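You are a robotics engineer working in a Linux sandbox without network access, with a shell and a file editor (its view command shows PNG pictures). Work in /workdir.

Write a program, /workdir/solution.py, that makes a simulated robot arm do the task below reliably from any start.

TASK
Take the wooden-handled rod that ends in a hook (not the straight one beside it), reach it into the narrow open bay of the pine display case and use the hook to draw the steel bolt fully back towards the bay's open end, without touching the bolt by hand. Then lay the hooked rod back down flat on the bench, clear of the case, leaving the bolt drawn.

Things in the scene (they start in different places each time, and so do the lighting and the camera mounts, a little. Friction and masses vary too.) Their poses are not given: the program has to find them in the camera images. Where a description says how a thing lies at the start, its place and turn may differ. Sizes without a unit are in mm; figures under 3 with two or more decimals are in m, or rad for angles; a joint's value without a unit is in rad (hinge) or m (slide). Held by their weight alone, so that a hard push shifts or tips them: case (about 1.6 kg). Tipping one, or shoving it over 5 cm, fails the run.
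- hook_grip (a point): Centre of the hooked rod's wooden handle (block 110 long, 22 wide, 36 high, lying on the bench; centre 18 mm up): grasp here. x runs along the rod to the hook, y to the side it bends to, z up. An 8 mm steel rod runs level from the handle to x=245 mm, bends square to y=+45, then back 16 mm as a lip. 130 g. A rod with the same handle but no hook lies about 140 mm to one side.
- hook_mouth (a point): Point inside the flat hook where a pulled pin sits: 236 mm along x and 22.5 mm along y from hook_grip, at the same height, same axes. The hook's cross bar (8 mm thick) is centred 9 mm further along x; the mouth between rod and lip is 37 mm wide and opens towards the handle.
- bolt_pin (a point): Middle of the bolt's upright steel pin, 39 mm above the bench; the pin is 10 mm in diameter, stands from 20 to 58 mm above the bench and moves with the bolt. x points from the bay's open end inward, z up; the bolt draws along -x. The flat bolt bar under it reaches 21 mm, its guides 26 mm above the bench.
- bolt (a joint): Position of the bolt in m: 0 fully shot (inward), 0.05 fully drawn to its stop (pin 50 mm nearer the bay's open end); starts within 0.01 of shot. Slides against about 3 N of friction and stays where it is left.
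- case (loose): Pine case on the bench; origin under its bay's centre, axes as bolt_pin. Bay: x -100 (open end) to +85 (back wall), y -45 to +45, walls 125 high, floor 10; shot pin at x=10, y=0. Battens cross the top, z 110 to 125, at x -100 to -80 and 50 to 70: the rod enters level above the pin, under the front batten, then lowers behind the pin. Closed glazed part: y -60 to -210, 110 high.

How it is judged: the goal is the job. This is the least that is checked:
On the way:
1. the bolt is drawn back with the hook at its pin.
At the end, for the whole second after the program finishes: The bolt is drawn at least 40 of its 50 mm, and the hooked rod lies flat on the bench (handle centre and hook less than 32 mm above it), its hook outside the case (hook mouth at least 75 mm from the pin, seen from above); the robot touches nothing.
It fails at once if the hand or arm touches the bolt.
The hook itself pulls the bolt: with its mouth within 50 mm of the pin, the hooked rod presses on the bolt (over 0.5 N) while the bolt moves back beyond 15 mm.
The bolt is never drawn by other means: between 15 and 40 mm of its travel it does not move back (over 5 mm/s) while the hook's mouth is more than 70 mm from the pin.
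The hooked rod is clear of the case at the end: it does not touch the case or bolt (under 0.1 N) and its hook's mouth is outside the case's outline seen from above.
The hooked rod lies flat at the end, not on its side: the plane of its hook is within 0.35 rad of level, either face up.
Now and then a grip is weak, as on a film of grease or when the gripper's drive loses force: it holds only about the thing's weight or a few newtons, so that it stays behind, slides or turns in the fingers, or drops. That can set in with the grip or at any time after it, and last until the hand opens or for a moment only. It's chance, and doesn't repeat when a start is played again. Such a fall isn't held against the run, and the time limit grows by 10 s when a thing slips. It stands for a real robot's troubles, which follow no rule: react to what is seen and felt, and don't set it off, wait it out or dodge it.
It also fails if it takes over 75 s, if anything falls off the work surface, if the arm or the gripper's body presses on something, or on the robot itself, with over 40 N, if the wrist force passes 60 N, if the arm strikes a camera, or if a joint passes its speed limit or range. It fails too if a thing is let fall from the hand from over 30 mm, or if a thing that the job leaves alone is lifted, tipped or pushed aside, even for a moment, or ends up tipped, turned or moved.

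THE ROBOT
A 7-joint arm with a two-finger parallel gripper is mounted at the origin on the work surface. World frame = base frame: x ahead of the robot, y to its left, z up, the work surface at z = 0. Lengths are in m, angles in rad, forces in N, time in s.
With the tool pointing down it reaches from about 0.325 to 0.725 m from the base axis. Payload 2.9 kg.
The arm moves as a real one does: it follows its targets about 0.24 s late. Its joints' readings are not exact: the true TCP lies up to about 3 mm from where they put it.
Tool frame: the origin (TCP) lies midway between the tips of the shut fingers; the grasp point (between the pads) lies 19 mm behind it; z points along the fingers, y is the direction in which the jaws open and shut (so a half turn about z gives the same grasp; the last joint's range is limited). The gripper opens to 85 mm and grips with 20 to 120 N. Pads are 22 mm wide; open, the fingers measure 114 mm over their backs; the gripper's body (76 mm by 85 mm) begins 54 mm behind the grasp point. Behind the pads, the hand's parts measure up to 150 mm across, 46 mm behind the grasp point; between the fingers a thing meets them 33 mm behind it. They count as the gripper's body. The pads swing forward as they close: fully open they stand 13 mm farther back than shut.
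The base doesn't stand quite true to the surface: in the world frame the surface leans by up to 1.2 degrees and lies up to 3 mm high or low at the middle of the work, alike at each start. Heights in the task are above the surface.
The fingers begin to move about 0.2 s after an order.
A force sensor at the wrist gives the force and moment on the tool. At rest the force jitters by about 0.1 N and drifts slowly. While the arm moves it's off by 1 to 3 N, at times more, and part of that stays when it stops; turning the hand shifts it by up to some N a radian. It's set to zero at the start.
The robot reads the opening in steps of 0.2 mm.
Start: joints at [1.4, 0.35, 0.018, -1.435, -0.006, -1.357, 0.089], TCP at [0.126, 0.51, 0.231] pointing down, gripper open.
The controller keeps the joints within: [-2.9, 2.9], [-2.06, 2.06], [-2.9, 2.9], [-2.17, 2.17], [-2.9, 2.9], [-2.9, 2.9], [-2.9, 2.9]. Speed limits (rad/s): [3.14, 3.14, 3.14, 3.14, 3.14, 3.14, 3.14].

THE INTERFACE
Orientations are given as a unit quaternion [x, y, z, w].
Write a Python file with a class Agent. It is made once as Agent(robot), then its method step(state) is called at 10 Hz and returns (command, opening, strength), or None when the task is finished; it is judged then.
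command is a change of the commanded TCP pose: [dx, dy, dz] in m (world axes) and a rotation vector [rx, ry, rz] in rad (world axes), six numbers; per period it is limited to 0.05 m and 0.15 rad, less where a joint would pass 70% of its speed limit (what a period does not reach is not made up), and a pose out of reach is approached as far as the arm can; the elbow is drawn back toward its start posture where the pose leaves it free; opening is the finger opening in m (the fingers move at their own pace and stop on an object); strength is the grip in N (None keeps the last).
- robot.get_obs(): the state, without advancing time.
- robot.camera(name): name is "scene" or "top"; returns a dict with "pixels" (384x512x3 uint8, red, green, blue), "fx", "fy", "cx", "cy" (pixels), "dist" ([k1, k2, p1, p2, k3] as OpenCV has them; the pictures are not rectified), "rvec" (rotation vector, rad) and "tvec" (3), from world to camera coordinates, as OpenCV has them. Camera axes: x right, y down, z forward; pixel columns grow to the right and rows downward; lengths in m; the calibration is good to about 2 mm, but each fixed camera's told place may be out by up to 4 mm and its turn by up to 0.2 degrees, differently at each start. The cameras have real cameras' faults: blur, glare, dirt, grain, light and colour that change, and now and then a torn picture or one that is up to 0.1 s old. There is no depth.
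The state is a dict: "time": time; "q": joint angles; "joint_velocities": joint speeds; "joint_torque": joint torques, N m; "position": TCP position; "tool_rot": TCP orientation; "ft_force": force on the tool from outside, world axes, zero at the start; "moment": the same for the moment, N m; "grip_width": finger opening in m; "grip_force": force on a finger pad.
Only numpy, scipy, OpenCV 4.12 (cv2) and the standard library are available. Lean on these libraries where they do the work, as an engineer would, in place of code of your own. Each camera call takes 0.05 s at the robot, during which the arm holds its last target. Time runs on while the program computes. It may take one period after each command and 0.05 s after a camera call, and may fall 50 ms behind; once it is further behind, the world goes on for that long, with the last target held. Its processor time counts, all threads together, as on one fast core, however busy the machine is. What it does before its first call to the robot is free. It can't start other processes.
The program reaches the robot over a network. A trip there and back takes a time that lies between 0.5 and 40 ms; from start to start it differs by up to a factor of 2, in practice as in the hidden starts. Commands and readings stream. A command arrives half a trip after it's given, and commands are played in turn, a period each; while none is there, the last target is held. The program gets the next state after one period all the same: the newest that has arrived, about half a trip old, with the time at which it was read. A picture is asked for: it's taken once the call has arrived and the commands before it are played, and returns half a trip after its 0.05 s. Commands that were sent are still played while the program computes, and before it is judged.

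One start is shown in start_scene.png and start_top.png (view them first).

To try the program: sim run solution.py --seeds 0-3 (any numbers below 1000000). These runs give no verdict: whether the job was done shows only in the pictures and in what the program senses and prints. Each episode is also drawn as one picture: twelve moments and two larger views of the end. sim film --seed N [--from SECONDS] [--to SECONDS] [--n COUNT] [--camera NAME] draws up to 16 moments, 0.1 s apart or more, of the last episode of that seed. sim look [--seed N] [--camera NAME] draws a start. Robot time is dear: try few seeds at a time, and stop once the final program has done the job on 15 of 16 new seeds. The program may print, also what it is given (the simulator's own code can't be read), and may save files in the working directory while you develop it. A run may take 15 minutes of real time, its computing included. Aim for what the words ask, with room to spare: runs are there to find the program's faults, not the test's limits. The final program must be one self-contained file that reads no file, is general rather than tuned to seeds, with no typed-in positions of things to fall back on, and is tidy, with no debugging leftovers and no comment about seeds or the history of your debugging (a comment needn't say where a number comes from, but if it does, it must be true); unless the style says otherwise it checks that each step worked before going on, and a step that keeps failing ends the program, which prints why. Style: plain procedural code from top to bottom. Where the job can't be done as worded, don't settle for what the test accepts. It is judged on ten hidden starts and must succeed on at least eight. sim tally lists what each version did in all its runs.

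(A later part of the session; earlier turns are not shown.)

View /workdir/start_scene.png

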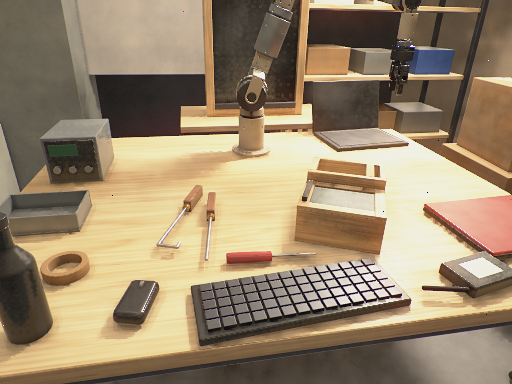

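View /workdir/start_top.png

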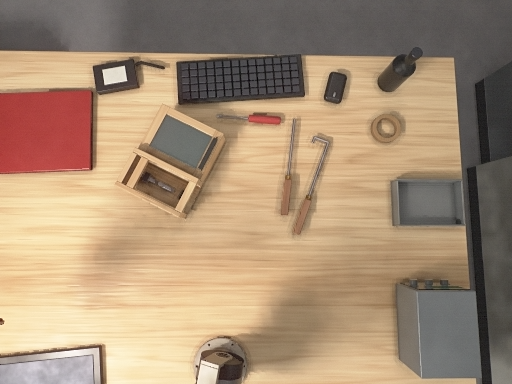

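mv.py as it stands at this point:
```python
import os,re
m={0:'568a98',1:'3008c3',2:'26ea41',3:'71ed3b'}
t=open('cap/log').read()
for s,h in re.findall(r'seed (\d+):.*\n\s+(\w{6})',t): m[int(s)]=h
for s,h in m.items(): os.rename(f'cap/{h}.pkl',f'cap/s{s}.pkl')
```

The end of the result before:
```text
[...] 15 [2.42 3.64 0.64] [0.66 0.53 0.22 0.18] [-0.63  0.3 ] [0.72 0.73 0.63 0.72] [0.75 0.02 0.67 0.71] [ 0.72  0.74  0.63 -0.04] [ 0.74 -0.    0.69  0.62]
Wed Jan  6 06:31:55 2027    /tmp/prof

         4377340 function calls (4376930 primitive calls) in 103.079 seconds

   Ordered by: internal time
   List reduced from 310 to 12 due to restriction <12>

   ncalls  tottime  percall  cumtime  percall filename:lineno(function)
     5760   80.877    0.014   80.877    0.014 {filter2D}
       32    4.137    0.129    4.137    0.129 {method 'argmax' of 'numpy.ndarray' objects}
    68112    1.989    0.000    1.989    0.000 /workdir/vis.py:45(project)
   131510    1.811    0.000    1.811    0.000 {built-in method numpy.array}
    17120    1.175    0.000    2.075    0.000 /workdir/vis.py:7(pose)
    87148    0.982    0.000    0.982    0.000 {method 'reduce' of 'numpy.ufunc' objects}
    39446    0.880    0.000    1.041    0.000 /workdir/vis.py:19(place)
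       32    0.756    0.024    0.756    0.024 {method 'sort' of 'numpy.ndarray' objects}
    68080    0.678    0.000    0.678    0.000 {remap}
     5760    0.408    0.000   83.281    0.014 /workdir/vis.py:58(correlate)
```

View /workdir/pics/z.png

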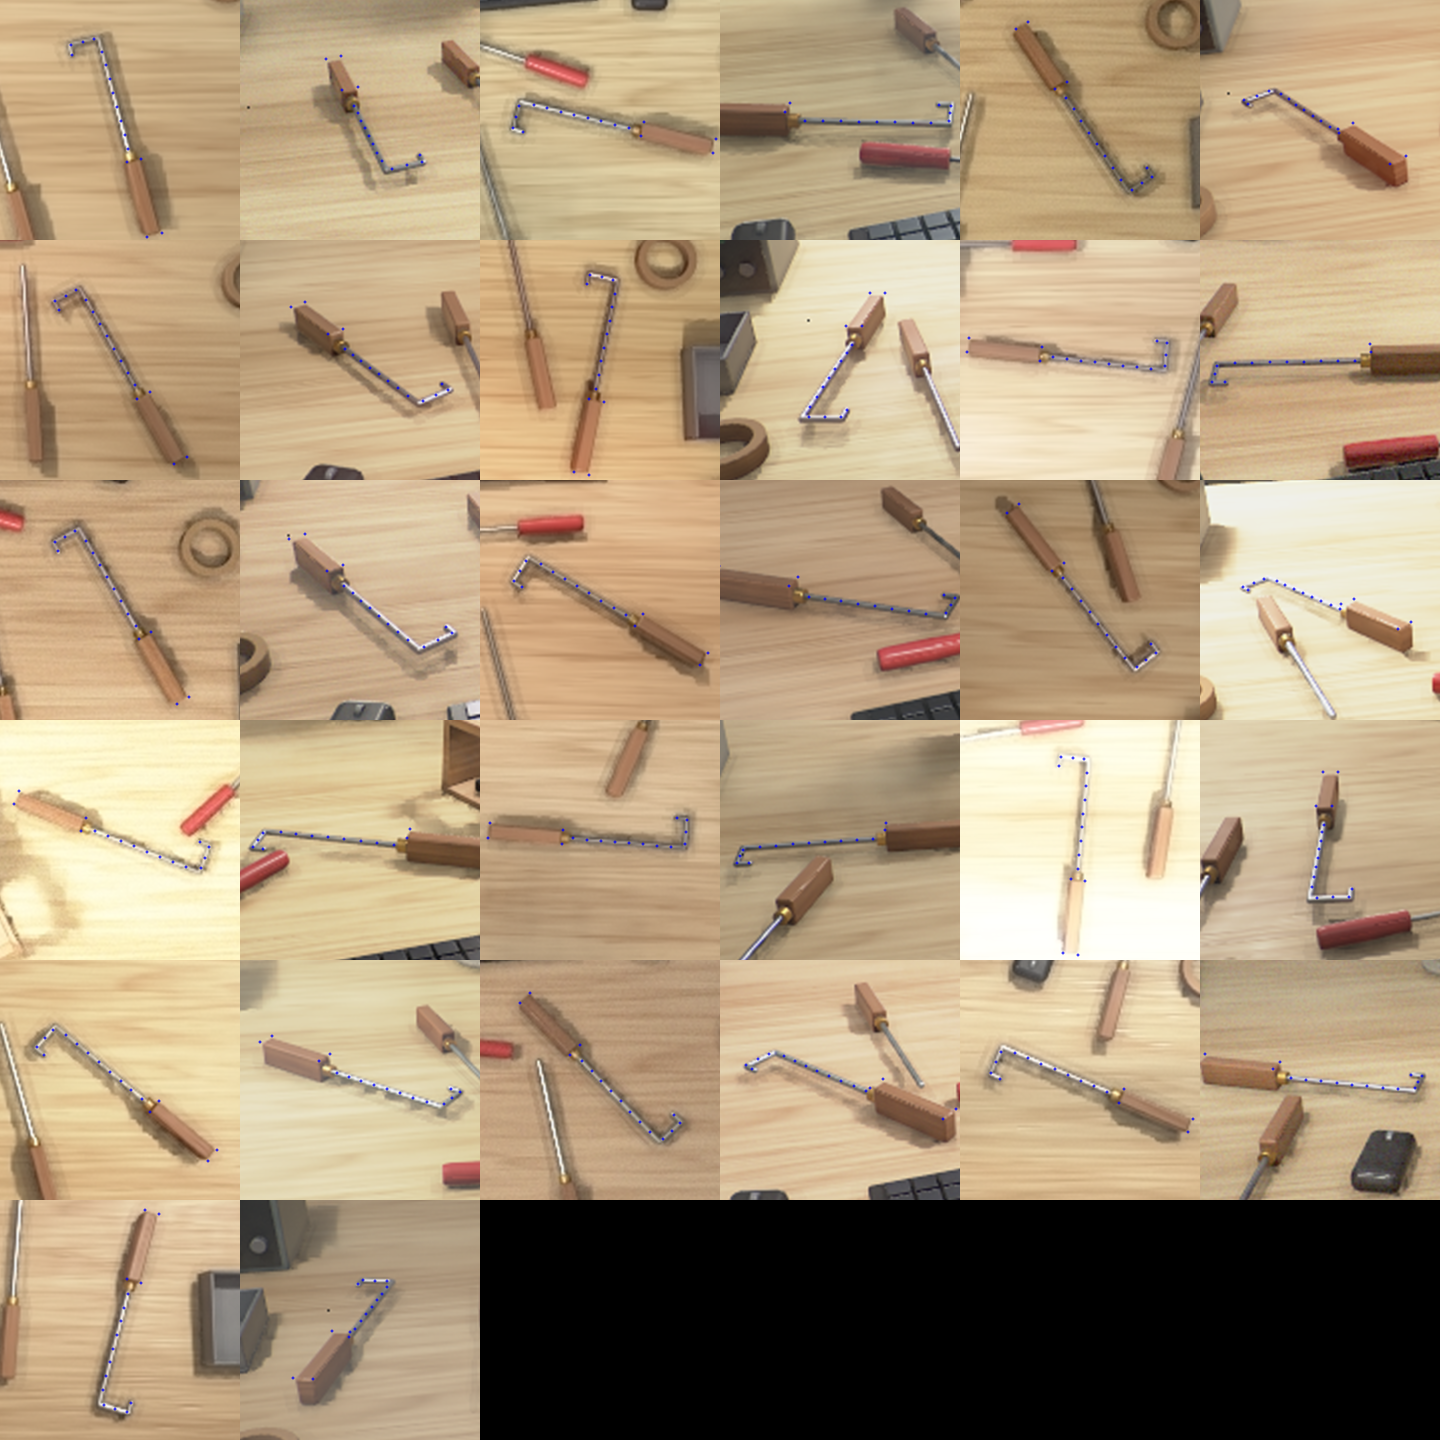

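```bash
cd /workdir; cat > solution.py <<'E'
"""Draw the bolt in the display case with the hooked rod, then lay the rod back on the bench.

Poses are 4x4 matrices in the bench frame, whose z = 0 is the work surface. A rod's pose is that of its
handle's centre. Steps that move the robot are generators, which yield one command per period.
"""
from types import SimpleNamespace

import cv2
import numpy as np
from scipy import ndimage
from scipy.optimize import differential_evolution
from scipy.spatial.transform import Rotation

cv2.setNumThreads(1)
inv, norm = np.linalg.inv, np.linalg.norm


class Trouble(Exception):
    """A step did not work: the rod is to be put down and the scene looked at afresh."""


class GiveUp(Exception):
    """The job cannot go on."""


# ---------------------------------------------------------------- geometry

def pose(x=0.0, y=0.0, z=0.0, yaw=0.0, pitch=0.0, roll=0.0):
    """A pose, or a stack of poses for array arguments. Positive pitch dips the x axis."""
    values = np.stack(np.broadcast_arrays(x, y, z, yaw, pitch, roll), axis=-1).astype(float)
    matrix = np.zeros(values.shape[:-1] + (4, 4))
    matrix[..., :3, :3] = Rotation.from_euler("xyz", values[..., :2:-1]).as_matrix()
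    matrix[..., :3, 3] = values[..., :3]
    matrix[..., 3, 3] = 1.0
    return matrix


def coordinates(matrix):
    """The arguments of pose() that give this matrix."""
    return np.r_[matrix[:3, 3], Rotation.from_matrix(matrix[:3, :3]).as_euler("xyz")[::-1]]


def place(matrix, points):
    """Points given in a pose's own frame, in the outer frame."""
    return np.asarray(points) @ np.swapaxes(matrix[..., :3, :3], -1, -2) + matrix[..., None, :3, 3]


def wrap(angle):
    return (angle + np.pi) % (2 * np.pi) - np.pi


def line(start_mm, end_mm, count):
    return np.linspace(start_mm, end_mm, count) / 1000


def rim(x0, x1, y0, y1, z, count=12):
    """Points along the sides of a level rectangle given in mm, and their outward normals."""
    corners = [(x0, y0, z), (x1, y0, z), (x1, y1, z), (x0, y1, z), (x0, y0, z)]
    points = np.vstack([line(a, b, count + 2)[1:-1] for a, b in zip(corners, corners[1:])])
    return points, np.repeat([(0, -1, 0), (1, 0, 0), (0, 1, 0), (-1, 0, 0)], count, axis=0)


# The work surface in the robot's base frame, measured by touching it with the fingers.
BENCH = pose(z=-0.006, pitch=-0.0148, roll=-0.001)

# The hooked rod, in its own frame.
LYING_HEIGHT = 0.018
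MIDDLE = pose(0.095)
MOUTH = pose(0.236, 0.0225)
HANDLE = line((-48, 0, 0), (48, 0, 0), 10)
SHAFT = line((74, 0, 0), (238, 0, 0), 24)
CROSS_BAR = line((245, 7, 0), (245, 43, 0), 7)
LIP = line((239, 45, 0), (230, 45, 0), 2)
COLLAR = line((74, 0, 0), (60, 0, 0), 2)
TAIL = line((-49, 0, 0), (-66, 0, 0), 2)
ROD_OUTLINE = np.vstack([line((-55, 0, 0), (249, 0, 0), 12), line((249, 49, 0), (225, 49, 0), 2)])

# The case, in its own frame.
GLASS = rim(-78, 70, -185, -82, 110)
OPENING = rim(-80, 50, -45, 45, 125)
SLOT = rim(70, 85, -45, 45, 125)
CASE_LOW, CASE_HIGH = np.array([-0.1, -0.21]), np.array([0.1, 0.06])
CASE_BLOCKS = np.array([[(-100, 45, 0), (100, 60, 125)], [(-100, -60, 0), (100, -45, 125)],
                        [(-100, -210, 0), (100, -60, 110)], [(85, -45, 0), (100, 45, 125)],
                        [(-100, -45, 110), (-80, 45, 125)], [(50, -45, 110), (70, 45, 125)]]) / 1000

# The hand, in the tool frame: what of it hides things from the cameras.
HAND_BLOCKS = np.array([[(-13, -30, -60), (13, 30, 0)], [(-45, -60, -400), (45, 60, -60)]]) / 1000

# Places of the hook's mouth along the bay, and its heights.
OUTSIDE, BEHIND_PIN, HALF_DRAWN, AT_STOP = -0.135, 0.029, -0.018, -0.040
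CARRY_HEIGHT, PULL_HEIGHT = 0.078, 0.043
PULL_PITCH = 0.11       # keeps the handle above whatever lies in front of the case

PERIOD = 0.1
TRAVEL_HEIGHT = 0.2
REACH = 0.335, 0.72
WRIST_RANGE = 2.55
GRIP_DEPTH = 0.011      # of the fingertips below the handle's centre
OPEN, FIRM, GENTLE = 0.052, 80.0, 20.0
BUMP_FORCE = 6.0
ATTEMPTS = 4


def gap_to_case(case, points):
    """Distance of points from the case's outline seen from above, 0 inside it."""
    local = place(inv(case), points)[..., :2]
    return norm(local - np.clip(local, CASE_LOW, CASE_HIGH), axis=-1)


def in_case(case, rod):
    return gap_to_case(case, place(rod, ROD_OUTLINE)).min() < 0.004


def face_roll(rod):
    """The roll at which the rod is flat with the same face up as now."""
    return 0.0 if rod[2, 2] > 0 else np.pi


def rod_at_bay(case, rod, along, height, pitch=0.0):
    """The rod's pose with its mouth on the bay's centre line."""
    return case @ pose(along, 0, height, 0, pitch, face_roll(rod)) @ inv(MOUTH)


def levelled(rod, height):
    x, y, _, yaw, _, _ = coordinates(rod)
    return pose(x, y, height, yaw, 0, face_roll(rod))


# ---------------------------------------------------------------- pictures

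GREY, RED, LIGHT = range(3)
CELL = 0.004
GRID = np.stack(np.meshgrid(np.arange(0.15, 0.85, CELL), np.arange(-0.6, 0.6, CELL), indexing="ij"), axis=-1)


def make_view(shots, shift):
    """Merge a camera's shots into maps of greyness (steel, glass), redness (handles) and lightness."""
    shot = shots[0]
    lens = np.array([[shot["fx"], 0, shot["cx"]], [0, shot["fy"], shot["cy"]], [0, 0, 1]])
    stack = np.array([s["pixels"] for s in shots])
    trimmed = (stack.sum(axis=0, dtype=np.float32) - stack.min(axis=0) - stack.max(axis=0)) / (len(shots) - 2)
    pixels = cv2.undistort(trimmed, lens, np.asarray(shot["dist"])) if np.any(shot["dist"]) else trimmed
    red, green, blue = cv2.split(cv2.log(pixels + 25))
    grey = blue - (red + green) / 2
    maps = [grey, red - green + 0.3 * grey, (red + green + blue) / 3]
    # Overexposed wood comes out white and would pass for grey.
    burnt = cv2.inRange(pixels, (245, 245, 0), (256, 256, 256))
    burnt = cv2.morphologyEx(burnt, cv2.MORPH_OPEN, np.ones((5, 5), np.uint8)) > 0
    grey[burnt] = np.minimum(grey[burnt], -0.2)
    to_camera = pose(*shot["tvec"])
    to_camera[:3, :3] = Rotation.from_rotvec(shot["rvec"]).as_matrix()
    to_camera = to_camera @ BENCH
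    return SimpleNamespace(maps=[cv2.GaussianBlur(m, (0, 0), 0.6) for m in maps], shift=shift,
                           projection=lens @ to_camera[:3], eye=inv(to_camera)[:3, 3])


def look(arm, frames):
    """Views from the top and the scene camera."""
    return [make_view([arm.robot.camera(name) for _ in range(frames)], shift)
            for name, shift in (("top", np.zeros(2)), ("scene", arm.scene_shift))]


def sample(view, channel, points):
    """A map's values at a two-dimensional array of points."""
    image = points @ view.projection[:, :3].T + view.projection[:, 3]
    where = (image[..., :2] / image[..., 2:] + view.shift).astype(np.float32)
    return cv2.remap(view.maps[channel], where, None, cv2.INTER_LINEAR, borderMode=cv2.BORDER_REPLICATE)


def plan(view, channel, height):
    """A map on GRID, true for things at this height."""
    return sample(view, channel, np.dstack([GRID, np.full(GRID.shape[:2], height)]))


def contrast(image, inside, outside, yaws):
    """For each yaw and cell: the image's mean at a pattern's inside points less that at its outside points."""
    border = int(norm(np.vstack([inside, outside])[:, :2], axis=1).max() / CELL) + 1
    windows = np.lib.stride_tricks.sliding_window_view(np.pad(image, border, "edge"), image.shape)
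    heat = np.zeros((len(yaws),) + image.shape, np.float32)
    for points, weight in ((inside, 1 / len(inside)), (outside, -1 / len(outside))):
        cells = np.rint(place(pose(yaw=yaws), points)[..., :2] / CELL).astype(int) + border
        for layer, offsets in zip(heat, cells):
            for i, j in offsets:
                cv2.scaleAdd(windows[i, j], weight, layer, layer)
    return heat


def peaks(heat, yaws, count):
    """The level poses at the highest separate peaks."""
    best = heat.max(axis=0)
    cells = np.argwhere(best == ndimage.maximum_filter(best, 15))
    cells = cells[np.argsort(-best[tuple(cells.T)])[:count]]
    return [pose(*GRID[i, j], 0, yaws[heat[:, i, j].argmax()]) for i, j in cells]


def maximise(score, reach, rounds=45):
    """The parameters within +-reach that score best, and their score."""
    reach = np.asarray(reach, float)
    best = differential_evolution(lambda p: -score(p), np.c_[-reach, reach], x0=0 * reach, popsize=12,
                                  maxiter=rounds, tol=0.002, rng=0, polish=False, vectorized=True,
                                  updating="deferred")
    return best.x, -best.fun


def in_sight(view, points, blockers):
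    """Which points no block hides. Blockers are pairs of a pose and boxes in its frame."""
    seen = np.ones(len(points), bool)
    for frame, blocks in blockers:
        start = place(inv(frame), points)[:, None, None]
        crossings = (blocks - start) / (place(inv(frame), [view.eye]) - start)
        enters, leaves = crossings.min(axis=2).max(axis=-1), crossings.max(axis=2).min(axis=-1)
        seen &= ~(np.maximum(enters, 0) < leaves).any(axis=1)
    return seen


# ---------------------------------------------------------------- finding the case and its bolt

def fit_case(top, guess, reach):
    """Fit the edges of the glass and of the bay's two top openings."""
    def score(p):
        cases, total = guess @ pose(p[0], p[1], 0, p[2]), 0.0
        for (points, normals), channel, scale in ((GLASS, GREY, 0.2), (OPENING, LIGHT, -0.3), (SLOT, LIGHT, -0.3)):
            inner, outer = (sample(top, channel, place(cases, points + d * normals)) for d in (-0.003, 0.003))
            total += np.tanh((inner - outer) / scale).mean(axis=1) / 3
        return total

    p, quality = maximise(score, reach)
    return guess @ pose(p[0], p[1], 0, p[2]), quality


def find_case(top):
    yaws = np.radians(np.arange(0, 360, 6))
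    (glass, glass_out), (opening, opening_out) = ((p[::2], 0.007 * n[::2]) for p, n in (GLASS, OPENING))
    heat = np.minimum(contrast(plan(top, GREY, 0.11), glass - glass_out, glass + glass_out, yaws),
                      contrast(plan(top, LIGHT, 0.125), opening + opening_out, opening - opening_out, yaws))
    case, quality = max((fit_case(top, guess, (0.02, 0.02, 0.12)) for guess in peaks(heat, yaws, 3)),
                        key=lambda fit: fit[1])
    return case if quality > 0.35 else None


def bolt_travel(top, case):
    return 0.05


# ---------------------------------------------------------------- finding the rod

def across(view, points, direction):
    """The unit vector square to a line and to the line of sight."""
    side = np.cross(direction[:, None], points.mean(axis=1, keepdims=True) - view.eye)
    return side / norm(side, axis=-1, keepdims=True)


def steel_evidence(view, rods, points, axis):
    """Per pose and point, up to 1: is there a thin grey line along this axis of the rod?"""
    centre = place(rods, points)
    side = 0.009 * across(view, centre, rods[:, :3, axis])
    middle, left, right = (sample(view, GREY, centre + k * side) for k in (0, 1, -1))
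    return np.tanh((middle - (left + right) / 2 - 0.3 * abs(left - right)) / 0.15)


def handle_evidence(view, rods):
    """Per pose and point, up to 1: is it redder just inside the handle's outline than just outside?"""
    centre = place(rods, HANDLE)
    side = across(view, centre, rods[:, :3, 0])
    half = (abs(side @ rods[:, :3, :3]) @ (0, 0.011, 0.018))[..., None]
    steps = [sample(view, RED, centre + k * side * (half - 0.004))
             - sample(view, RED, centre + k * side * (half + 0.004)) for k in (1, -1)]
    return np.tanh(np.array(steps) / 0.08).mean(axis=0)


def step_evidence(view, rods, channel, pair, scale):
    return np.tanh(sample(view, channel, place(rods, pair)) @ [[1], [-1]] / scale)


PROBES = np.vstack([SHAFT, CROSS_BAR, LIP, HANDLE, COLLAR[:1], TAIL[:1]])
PROBE_WEIGHTS = np.repeat([0.33 / 24, 0.25 / 9, 0.28 / 10, 0.08, 0.06], [24, 9, 10, 1, 1])
HOOK_PROBES = slice(24, 33)


def rod_evidence(view, rods):
    """Evidence for each pose at each of PROBES."""
    return np.hstack([steel_evidence(view, rods, SHAFT, 0), steel_evidence(view, rods, CROSS_BAR, 1),
                      steel_evidence(view, rods, LIP, 0), handle_evidence(view, rods),
                      step_evidence(view, rods, GREY, COLLAR, 0.3), step_evidence(view, rods, RED, TAIL, 0.08)])


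def fit_rod(views, guess, candidates, reach, blockers):
    """Fit the rod to both views. candidates(p) gives the poses for parameters p within +-reach."""
    weights = np.array([PROBE_WEIGHTS * in_sight(view, place(guess, PROBES), blockers) for view in views])
    weights /= weights.sum()

    def score(p):
        rods = candidates(p)
        return sum(rod_evidence(view, rods) @ weight for view, weight in zip(views, weights))

    p, quality = maximise(score, reach)
    return candidates(p), quality


def rod_guesses(top, count):
    """Rough poses of things that have a reddish handle and a steel shaft."""
    def flanks(points, distance):
        return np.vstack([points + (0, distance, 0), points - (0, distance, 0)])

    grey, red = plan(top, GREY, LYING_HEIGHT), plan(top, RED, LYING_HEIGHT)
    grey = np.tanh((grey - cv2.medianBlur(grey, 5)) / 0.1)
    red = np.tanh((red - cv2.GaussianBlur(red, (0, 0), 5)) / 0.04)
    yaws = np.radians(np.arange(0, 360, 3))
    shaft, handle = SHAFT[::2] - MIDDLE[:3, 3], HANDLE[::2] - MIDDLE[:3, 3] + (0.005, 0, 0)
    heat = np.minimum(contrast(grey, shaft, flanks(shaft[::2], 0.012), yaws),
                      contrast(red, flanks(handle, 0.004), flanks(handle, 0.024), yaws))
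    return [middle @ pose(z=LYING_HEIGHT) @ inv(MIDDLE) for middle in peaks(heat, yaws, count)]


def fit_flat_rod(views, guess):
    """Fit a rod lying flat, and with it the pixel shift that makes the scene camera agree with the top one."""
    def candidates(p):
        return guess @ MIDDLE @ pose(p[0], p[1], 0, p[2]) @ inv(MIDDLE)

    def evidence(p):
        rods = candidates(p)
        scene = SimpleNamespace(**{**vars(views[1]), "shift": p[3:].T[:, None]})
        return (rod_evidence(views[0], rods) + rod_evidence(scene, rods)) / 2

    p, quality = maximise(lambda p: evidence(p) @ PROBE_WEIGHTS, (0.035, 0.009, 0.06, 4.5, 4.5), 55)
    return SimpleNamespace(rod=candidates(p), quality=quality, shift=p[3:],
                           hook=evidence(p[:, None])[0, HOOK_PROBES].mean())


def survey(arm):
    """Find the case, the hooked rod, and the things that only resemble it."""
    for _ in range(ATTEMPTS):
        views = look(arm, 5)
        case = find_case(views[0])
        fits = [fit_flat_rod(views, guess) for guess in rod_guesses(views[0], 5)]
        best = max(fits, key=lambda fit: fit.quality + fit.hook)
        if case is not None and best.quality > 0.35 and best.hook > 0.25:
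            arm.scene_shift = best.shift
            return case, best.rod, [fit.rod for fit in fits if not same_place(fit.rod, best.rod)]
    raise GiveUp("cannot make out the case" if case is None else "cannot make out the hooked rod")


def same_place(rod, other):
    along, aside, _, yaw, _, _ = coordinates(inv(levelled(rod, 0)) @ levelled(other, 0))
    return abs(along) < 0.05 and abs(aside) < 0.012 and abs(yaw) < 0.12


def find_rod_again(views, case, last_seen, lookalikes):
    """Find the rod after it has left the hand, however it has come to lie."""
    def fit(guess):
        def candidates(p):
            return guess @ pose(*p)
        return fit_rod(views, guess, candidates, (0.035, 0.012, 0.012, 0.07, 0.07), [(case, CASE_BLOCKS)])

    rod, quality = fit(last_seen)
    if quality > 0.5:
        return rod
    guesses = [guess for guess in rod_guesses(views[0], 6)
               if norm(guess[:2, 3] - last_seen[:2, 3]) < 0.25
               and not any(same_place(guess, other) for other in lookalikes)]
    fits = [fit(guess @ pose(roll=roll)) for guess in guesses[:2] for roll in (0, np.pi, np.pi / 2)]
    rod, quality = max(fits + [(rod, quality)], key=lambda fit: fit[1])
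    return rod if quality > 0.3 else None


# ---------------------------------------------------------------- moving

def tool_pose(arm):
    """The tool's pose as the joints read it."""
    tool = pose(*arm.state["position"])
    tool[:3, :3] = Rotation.from_quat(arm.state["tool_rot"]).as_matrix()
    return inv(BENCH) @ tool


def command(arm, target):
    """The change of the commanded pose that makes it this target."""
    old, new = BENCH @ arm.target, BENCH @ target
    arm.target = target
    return np.r_[new[:3, 3] - old[:3, 3], Rotation.from_matrix(new[:3, :3] @ old[:3, :3].T).as_rotvec()]


def wait(seconds):
    for _ in range(round(seconds / PERIOD)):
        yield np.zeros(6)


def settle(arm):
    """Let the arm come to rest, and count further moves from where it really is."""
    yield from wait(0.4)
    for _ in range(10):
        before = arm.state["position"]
        yield from wait(PERIOD)
        if norm(arm.state["position"] - before) < 0.0006:
            break
    arm.target = tool_pose(arm)


def load(arm, periods):
    """Force and moment on the tool, averaged over the last periods."""
    return np.mean(arm.loads[-periods:], axis=0)


def wrist_angle(tool):
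    """Roughly the last joint's angle at this pose of the downward tool."""
    return wrap(np.arctan2(tool[1, 3], tool[0, 3]) - np.arctan2(tool[1, 0], tool[0, 0]))


def wrist_turn(start, goal):
    """The turn about the vertical from one tool pose to another that the last joint's range allows."""
    swing = np.arctan2(goal[1, 3], goal[0, 3]) - np.arctan2(start[1, 3], start[0, 3])
    return swing - (wrist_angle(goal) - wrist_angle(start))


def eased(seconds):
    """Shares of the way, one per period, with a soft start and stop."""
    ramp = 4
    speeds = np.convolve(np.ones(max(int(np.ceil(seconds / PERIOD)), 1)), np.ones(ramp))
    return np.cumsum(speeds) / speeds.sum()


def straight_path(start, goal, speed, pivot=np.eye(4), turn_speed=1.1):
    """Tool poses that take a pivot, given in the tool frame, along a straight line."""
    first = coordinates(start @ pivot)
    change = coordinates(goal @ pivot) - first
    change[3:] = wrap(change[3:])
    change[3] += 2 * np.pi * round((wrist_turn(start, goal) - change[3]) / (2 * np.pi))
    shares = eased(max(norm(change[:3]) / speed, norm(change[3:] * (1, 3, 3)) / turn_speed))
    return pose(*(first + shares[:, None] * change).T) @ inv(pivot)


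def follow(arm, path, stop=None):
    """Play a path. If stop() comes true, halt where the tool is and return True."""
    for target in path:
        yield command(arm, target)
        if stop is not None and stop():
            yield command(arm, tool_pose(arm))
            return True
    return False


def guarded(arm, path, doing):
    """Play a path that should meet nothing."""
    rest = load(arm, 3)

    def stop():
        return norm((load(arm, 2) - rest)[:3]) > BUMP_FORCE or grip_lost(arm)

    if (yield from follow(arm, path, stop)):
        raise Trouble(f"{'lost the grip' if grip_lost(arm) else 'met something'} while {doing}")


def swing_to(arm, goal):
    """Take the empty hand up, then round the base to a high pose."""
    raised = arm.target.copy()
    raised[2, 3] = max(raised[2, 3], TRAVEL_HEIGHT)
    if raised[2, 3] > arm.target[2, 3]:
        yield from follow(arm, straight_path(arm.target, raised, 0.3))
    ends = np.array([coordinates(raised), coordinates(goal)])
    ends[:, :2] = [(norm(end[:2]), np.arctan2(end[1], end[0])) for end in ends]
    change = ends[1] - ends[0]
    change[3:] = wrist_turn(raised, goal), change[4], wrap(change[5])
    seconds = max(abs(change[0]) / 0.3, abs(change[1]) / 1.1, abs(change[3]) / 1.4, abs(change[3] - change[1]) / 1.5)
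    radius, bearing, *others = (ends[0] + eased(seconds)[:, None] * change).T
    yield from follow(arm, pose(radius * np.cos(bearing), radius * np.sin(bearing), *others))


def stand_back(arm):
    """Take the hand out of the cameras' way, to where it started."""
    x, y, z = arm.start[:3, 3]
    yield from swing_to(arm, pose(x, y, z, np.arctan2(y, x) - 0.5 * wrist_angle(arm.target), 0, np.pi))
    yield from settle(arm)


# ---------------------------------------------------------------- handling the rod

def held_rod(arm):
    """The rod's pose at the commanded tool pose."""
    return arm.target @ arm.hold


def grip_lost(arm):
    return arm.hold is not None and (arm.state["grip_width"] < 0.014 or arm.state["grip_force"] < 0.25 * FIRM)


def rod_path(arm, goal, speed, pivot=MOUTH):
    """Tool poses that bring the held rod to a pose."""
    return straight_path(arm.target, goal @ inv(arm.hold), speed, arm.hold @ pivot)


def choose_hold(case, rod):
    """The rod's pose in the tool frame: of the two grasps, the one that needs less turning to reach the bay."""
    def cost(hold):
        here, there = rod @ inv(hold), rod_at_bay(case, rod, OUTSIDE, CARRY_HEIGHT) @ inv(hold)
        beyond_range = max(abs(wrist_angle(here)), abs(wrist_angle(there)), WRIST_RANGE) - WRIST_RANGE
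        return abs(wrist_turn(here, there)) + 0.1 * abs(wrist_angle(here)) + 100 * beyond_range

    return min((pose(z=-GRIP_DEPTH, yaw=yaw, roll=np.pi - face_roll(rod)) for yaw in (0, np.pi)), key=cost)


def pick_up(arm, case, rod):
    """Grasp the handle, lift it, and feel that the whole rod has come along."""
    x, y, z, yaw, pitch, _ = coordinates(rod)
    rod = pose(x, y, max(z, LYING_HEIGHT), yaw, pitch, face_roll(rod))
    hold = choose_hold(case, rod)
    grasp = rod @ inv(hold)
    arm.opening, arm.strength = OPEN, FIRM
    yield from swing_to(arm, pose(z=TRAVEL_HEIGHT - grasp[2, 3]) @ grasp)
    for _ in range(ATTEMPTS):
        above = pose(z=0.05) @ grasp
        yield from guarded(arm, straight_path(arm.target, above, 0.25), "reaching for the handle")
        yield from settle(arm)
        if norm((arm.target - above)[:3, 3]) < 0.015:
            break
    else:
        raise GiveUp("the handle is out of reach")
    yield from guarded(arm, straight_path(arm.target, grasp, 0.05), "lowering the fingers round the handle")
    yield from wait(0.5)
    empty = load(arm, 3)
    arm.opening = 0.0
    for _ in range(15):
        yield from wait(PERIOD)
        if arm.state["grip_force"] > 0.8 * FIRM:
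            break
    arm.hold = hold
    if not 0.016 < arm.state["grip_width"] < 0.027:
        raise Trouble("the fingers did not close on the handle's sides")
    yield from guarded_lift(arm, levelled(rod, CARRY_HEIGHT))
    yield from wait(0.7)
    weight = load(arm, 3) - empty
    print("weight", weight, weight[3:] @ np.cross((0, 0, 1), rod[:3, 0]))
    if weight[3:] @ np.cross((0, 0, 1), rod[:3, 0]) < 0.02 and not in_case(case, rod):
        raise Trouble("the hook did not come up with the handle")


def guarded_lift(arm, goal):
    """Lift the rod; only the grip is watched, as the fingers' squeeze may have left a load on the wrist."""
    if (yield from follow(arm, rod_path(arm, goal, 0.1), lambda: grip_lost(arm))):
        raise Trouble("lost the grip while lifting the rod")


def check_hold(arm, case):
    """See where the rod is in the hand. Small differences are taken over, large ones mean that it has slipped."""
    yield from settle(arm)
    expected = held_rod(arm)
    views = look(arm, 3)
    blockers = [(case, CASE_BLOCKS), (arm.target, HAND_BLOCKS)]
    rod, quality = fit_rod(views, expected, lambda p: expected @ pose(*p), (0.03, 0.012, 0.01, 0.03, 0.1), blockers)
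    slide, aside, _, _, pitch, _ = coordinates(inv(expected) @ rod)
    print("hold", round(arm.state["time"], 1), round(quality, 2), coordinates(inv(expected) @ rod) * 1000)
    if quality < 0.3 or abs(slide) > 0.014 or abs(pitch) > 0.05:
        raise Trouble("the rod has slipped in the fingers")
    return rod


def carry(arm, case, goal):
    """Carry the rod level to a pose, on a path bowed as little as keeps it off the case and within reach."""
    path = rod_path(arm, goal, 0.18, MIDDLE)
    bow = np.sin(np.pi * eased((len(path) - 3.5) * PERIOD))

    def bowed(offset):
        return pose(offset[0] * bow, offset[1] * bow) @ path

    def cost(offset):
        tools = bowed(offset)
        radius = norm(tools[:, :2, 3], axis=1)
        rod_gap = gap_to_case(case, place(tools @ arm.hold, ROD_OUTLINE)).min(axis=1)
        hand_gap = gap_to_case(case, tools[:, :3, 3]) - 0.06
        shortfalls = np.array([0.03 * bow - rod_gap, 0.02 - hand_gap, REACH[0] - radius, radius - REACH[1]])
        return np.maximum(shortfalls, 0).sum() + 0.02 * norm(offset)

    steps = np.linspace(-0.12, 0.12, 9)
    offset = min(((dx, dy) for dx in steps for dy in steps), key=cost)
    print("bow", offset, cost(offset))
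    yield from guarded(arm, bowed(offset), "carrying the rod")


def pull(arm, goal, speed, limit):
    """Pull the hook towards a pose; return True if it meets more than the limiting force on the way."""
    def stop():
        return load(arm, 2)[:3] @ goal[:3, 0] > limit or grip_lost(arm)

    path = rod_path(arm, goal, speed)
    stopped = yield from follow(arm, np.concatenate([path, path[[-1] * 3]]), stop)
    if grip_lost(arm):
        raise Trouble("lost the grip while pulling")
    return stopped


def draw_bolt(arm, case):
    """Reach in over the pin, lower the hook behind it, and pull until the bolt meets its stop."""
    def at(along, height, pitch=0.0):
        return rod_at_bay(case, held_rod(arm), along, height, pitch)

    if not in_case(case, held_rod(arm)):
        yield from carry(arm, case, at(OUTSIDE, CARRY_HEIGHT))
        rod = yield from check_hold(arm, case)
        arm.hold = inv(arm.target) @ rod
    along = coordinates(inv(case) @ held_rod(arm) @ MOUTH)[0]
    yield from guarded(arm, rod_path(arm, at(along, CARRY_HEIGHT), 0.05), "lining up with the bay")
    yield from guarded(arm, rod_path(arm, at(BEHIND_PIN, CARRY_HEIGHT), 0.1), "reaching into the bay")
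    yield from guarded(arm, rod_path(arm, at(BEHIND_PIN, PULL_HEIGHT, PULL_PITCH), 0.05), "lowering the hook")
    yield from check_hold(arm, case)
    free = load(arm, 3)[:3] @ case[:3, 0]
    if (yield from pull(arm, at(HALF_DRAWN, PULL_HEIGHT, PULL_PITCH), 0.03, free + 9.0)):
        raise Trouble("the hook caught before the bolt was drawn")
    yield from check_hold(arm, case)
    stopped = yield from pull(arm, at(AT_STOP - 0.012, PULL_HEIGHT, PULL_PITCH), 0.014, free + 7.0)
    along = coordinates(inv(case) @ held_rod(arm) @ MOUTH)[0]
    print("stop", stopped, along)
    yield from guarded_lift(arm, at(along + 0.012, PULL_HEIGHT, PULL_PITCH))
    yield from check_hold(arm, case)


def withdraw(arm, case):
    """Raise the hook above the pin and take it out of the bay."""
    along = coordinates(inv(case) @ held_rod(arm) @ MOUTH)[0]
    for goal, speed in ((along, 0.06), (OUTSIDE, 0.1)):
        path = rod_path(arm, rod_at_bay(case, held_rod(arm), goal, CARRY_HEIGHT), speed)
        yield from guarded(arm, path, "leaving the bay")
    yield from check_hold(arm, case)


def put_down(arm):
    """Lower the rod until it is borne, and let go."""
    if arm.state["grip_width"] > 0.014:
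        arm.strength = GENTLE
        yield from wait(0.3)
        rest = load(arm, 2)
        for height, speed in ((LYING_HEIGHT + 0.014, 0.05), (LYING_HEIGHT - 0.005, 0.012)):
            goal = levelled(held_rod(arm), min(height, held_rod(arm)[2, 3]))
            path = rod_path(arm, goal, speed, np.eye(4))
            if (yield from follow(arm, path, lambda: load(arm, 1)[2] - rest[2] > 4.0)):
                break
        yield from wait(0.2)
    arm.opening, arm.hold = OPEN, None
    yield from wait(0.7)


# ---------------------------------------------------------------- the job

def lies_well(case, rod):
    """Is the rod flat on the bench and clear of the case?"""
    heights = place(rod, ROD_OUTLINE)[:, 2]
    return abs(rod[2, 2]) > 0.95 and heights.max() < 0.029 and not in_case(case, rod)


def do_job(arm):
    arm.start = arm.target = tool_pose(arm)
    case, rod, lookalikes = survey(arm)
    home, drawn = rod, False
    print("found", arm.robot.get_obs()["time"], coordinates(case), coordinates(rod))
    for _ in range(ATTEMPTS):
        try:
            yield from pick_up(arm, case, rod)
            if not drawn:
                yield from draw_bolt(arm, case)
            if in_case(case, held_rod(arm)):
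                yield from withdraw(arm, case)
            yield from carry(arm, case, levelled(home @ pose(roll=face_roll(rod)), CARRY_HEIGHT))
        except Trouble as trouble:
            print(f"{arm.state['time']:.1f} s: {trouble}")
        if arm.hold is not None:
            rod = levelled(held_rod(arm), LYING_HEIGHT)
            yield from put_down(arm)
        yield from stand_back(arm)
        views = look(arm, 4)
        case, _ = fit_case(views[0], case, (0.03, 0.03, 0.15))
        rod = find_rod_again(views, case, rod, lookalikes)
        if rod is None:
            raise GiveUp("cannot find the hooked rod again")
        travel = bolt_travel(views[0], case)
        drawn = travel > 0.043
        print("after", coordinates(case), coordinates(rod))
        if drawn and lies_well(case, rod):
            print(f"done: the bolt is drawn {travel * 1000:.0f} mm and the rod lies flat, clear of the case")
            return
    raise GiveUp(f"the job is not done after {ATTEMPTS} attempts")


class Agent:
    def __init__(self, robot):
        self.arm = SimpleNamespace(robot=robot, state=None, loads=[], start=None, target=None, hold=None,
                                   opening=OPEN, strength=FIRM, scene_shift=np.zeros(2))
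        self.job = do_job(self.arm)

    def step(self, state):
        self.arm.state = state
        self.arm.loads.append(np.r_[state["ft_force"], state["moment"]])
        try:
            return next(self.job), self.arm.opening, self.arm.strength
        except GiveUp as reason:
            print(f"giving up: {reason}")
        except StopIteration:
            pass
        return None
E
cat > devtail.py <<'E'

import pickle, os
np.set_printoptions(precision=3, suppress=True, linewidth=200)
Base = Agent
_look = look
LOOKS = []
def look(arm, frames):
    shots = [[arm.robot.camera(n) for _ in range(frames)] for n in ("top", "scene")]
    LOOKS.append(dict(shots=shots, t=arm.state["time"], target=arm.target, hold=arm.hold, shift=arm.scene_shift))
    return [make_view(s, sh) for s, sh in zip(shots, (np.zeros(2), arm.scene_shift))]
class Agent(Base):
    log = []
    def step(self, state):
        try:
            out = super().step(state)
        except Exception:
            import traceback; print(traceback.format_exc()); out = None
        self.log.append((state, self.arm.target, self.arm.hold))
        if out is not None: out = inject(self, state, out)
        if out is None:
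            name = "%05d" % (abs(LOOKS[0]["shots"][0][0]["tvec"][0]) * 1e6 % 1e5)
            pickle.dump((self.log, LOOKS), open(f"runs/{name}.pkl", "wb")); print("log", name, state["time"])
        return out
def inject(self, state, out): return out
E
mkdir -p runs; cat > t3.py <<'E'
import pickle,time,glob,numpy as np, solution as S
from types import SimpleNamespace as N
np.set_printoptions(precision=3,suppress=True,linewidth=200)
for s in range(16):
    d=pickle.load(open(f'cap/s{s}.pkl','rb'));it={k:iter(d[k]*5) for k in('top','scene')}
    arm=N(robot=N(camera=lambda n:next(it[n])),scene_shift=np.zeros(2));t=time.process_time()
    c,r,l=S.survey(arm);print(s,round(time.process_time()-t,2),S.coordinates(c)[[0,1,3]],S.coordinates(r)[[0,1,3]],arm.scene_shift,len(l))
E
python3 t3.py
```

```text
0 2.14 [0.505 0.195 1.697] [ 0.394 -0.328  0.237] [-1.067 -3.757] 4
1 1.43 [0.51  0.138 1.306] [ 0.574 -0.354  1.309] [-2.548  1.832] 4
2 1.88 [0.421 0.135 1.645] [ 0.634 -0.282 -2.559] [ 1.711 -0.338] 4
3 1.38 [0.493 0.13  1.616] [ 0.459 -0.36   0.526] [ 0.059 -0.812] 4
4 1.72 [0.571 0.239 1.394] [ 0.4   -0.367 -0.232] [ 0.63  -1.587] 3
5 1.51 [0.55  0.211 1.253] [ 0.594 -0.065 -1.704] [-0.377 -0.322] 4
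6 1.38 [0.45  0.181 1.808] [ 0.499 -0.399  0.515] [ 0.331 -0.679] 4
7 1.2 [0.426 0.187 1.566] [ 0.542 -0.348  1.044] [ 0.465 -1.193] 4
8 1.6 [0.534 0.261 1.289] [ 0.54  -0.235 -2.473] [0.975 0.48 ] 3
9 1.17 [0.42  0.156 2.014] [ 0.621 -0.004 -1.983] [-0.061 -1.733] 4
10 1.17 [0.457 0.165 1.627] [ 0.451 -0.197 -1.635] [1.635 0.048] 4
11 1.42 [0.408 0.215 1.748] [ 0.424 -0.22  -0.126] [-0.771 -0.64 ] 4
12 1.34 [0.441 0.179 1.571] [ 0.428 -0.349  0.869] [-0.458  1.242] 4
13 1.68 [0.552 0.221 1.825] [ 0.69  -0.196 -2.405] [-0.236 -1.181] 4
14 2.01 [0.519 0.192 1.177] [ 0.445 -0.384  1.193] [-0.869  0.128] 4
15 1.37 [0.495 0.182 1.572] [ 0.576 -0.424  2.86 ] [-0.696  0.43 ] 3
```

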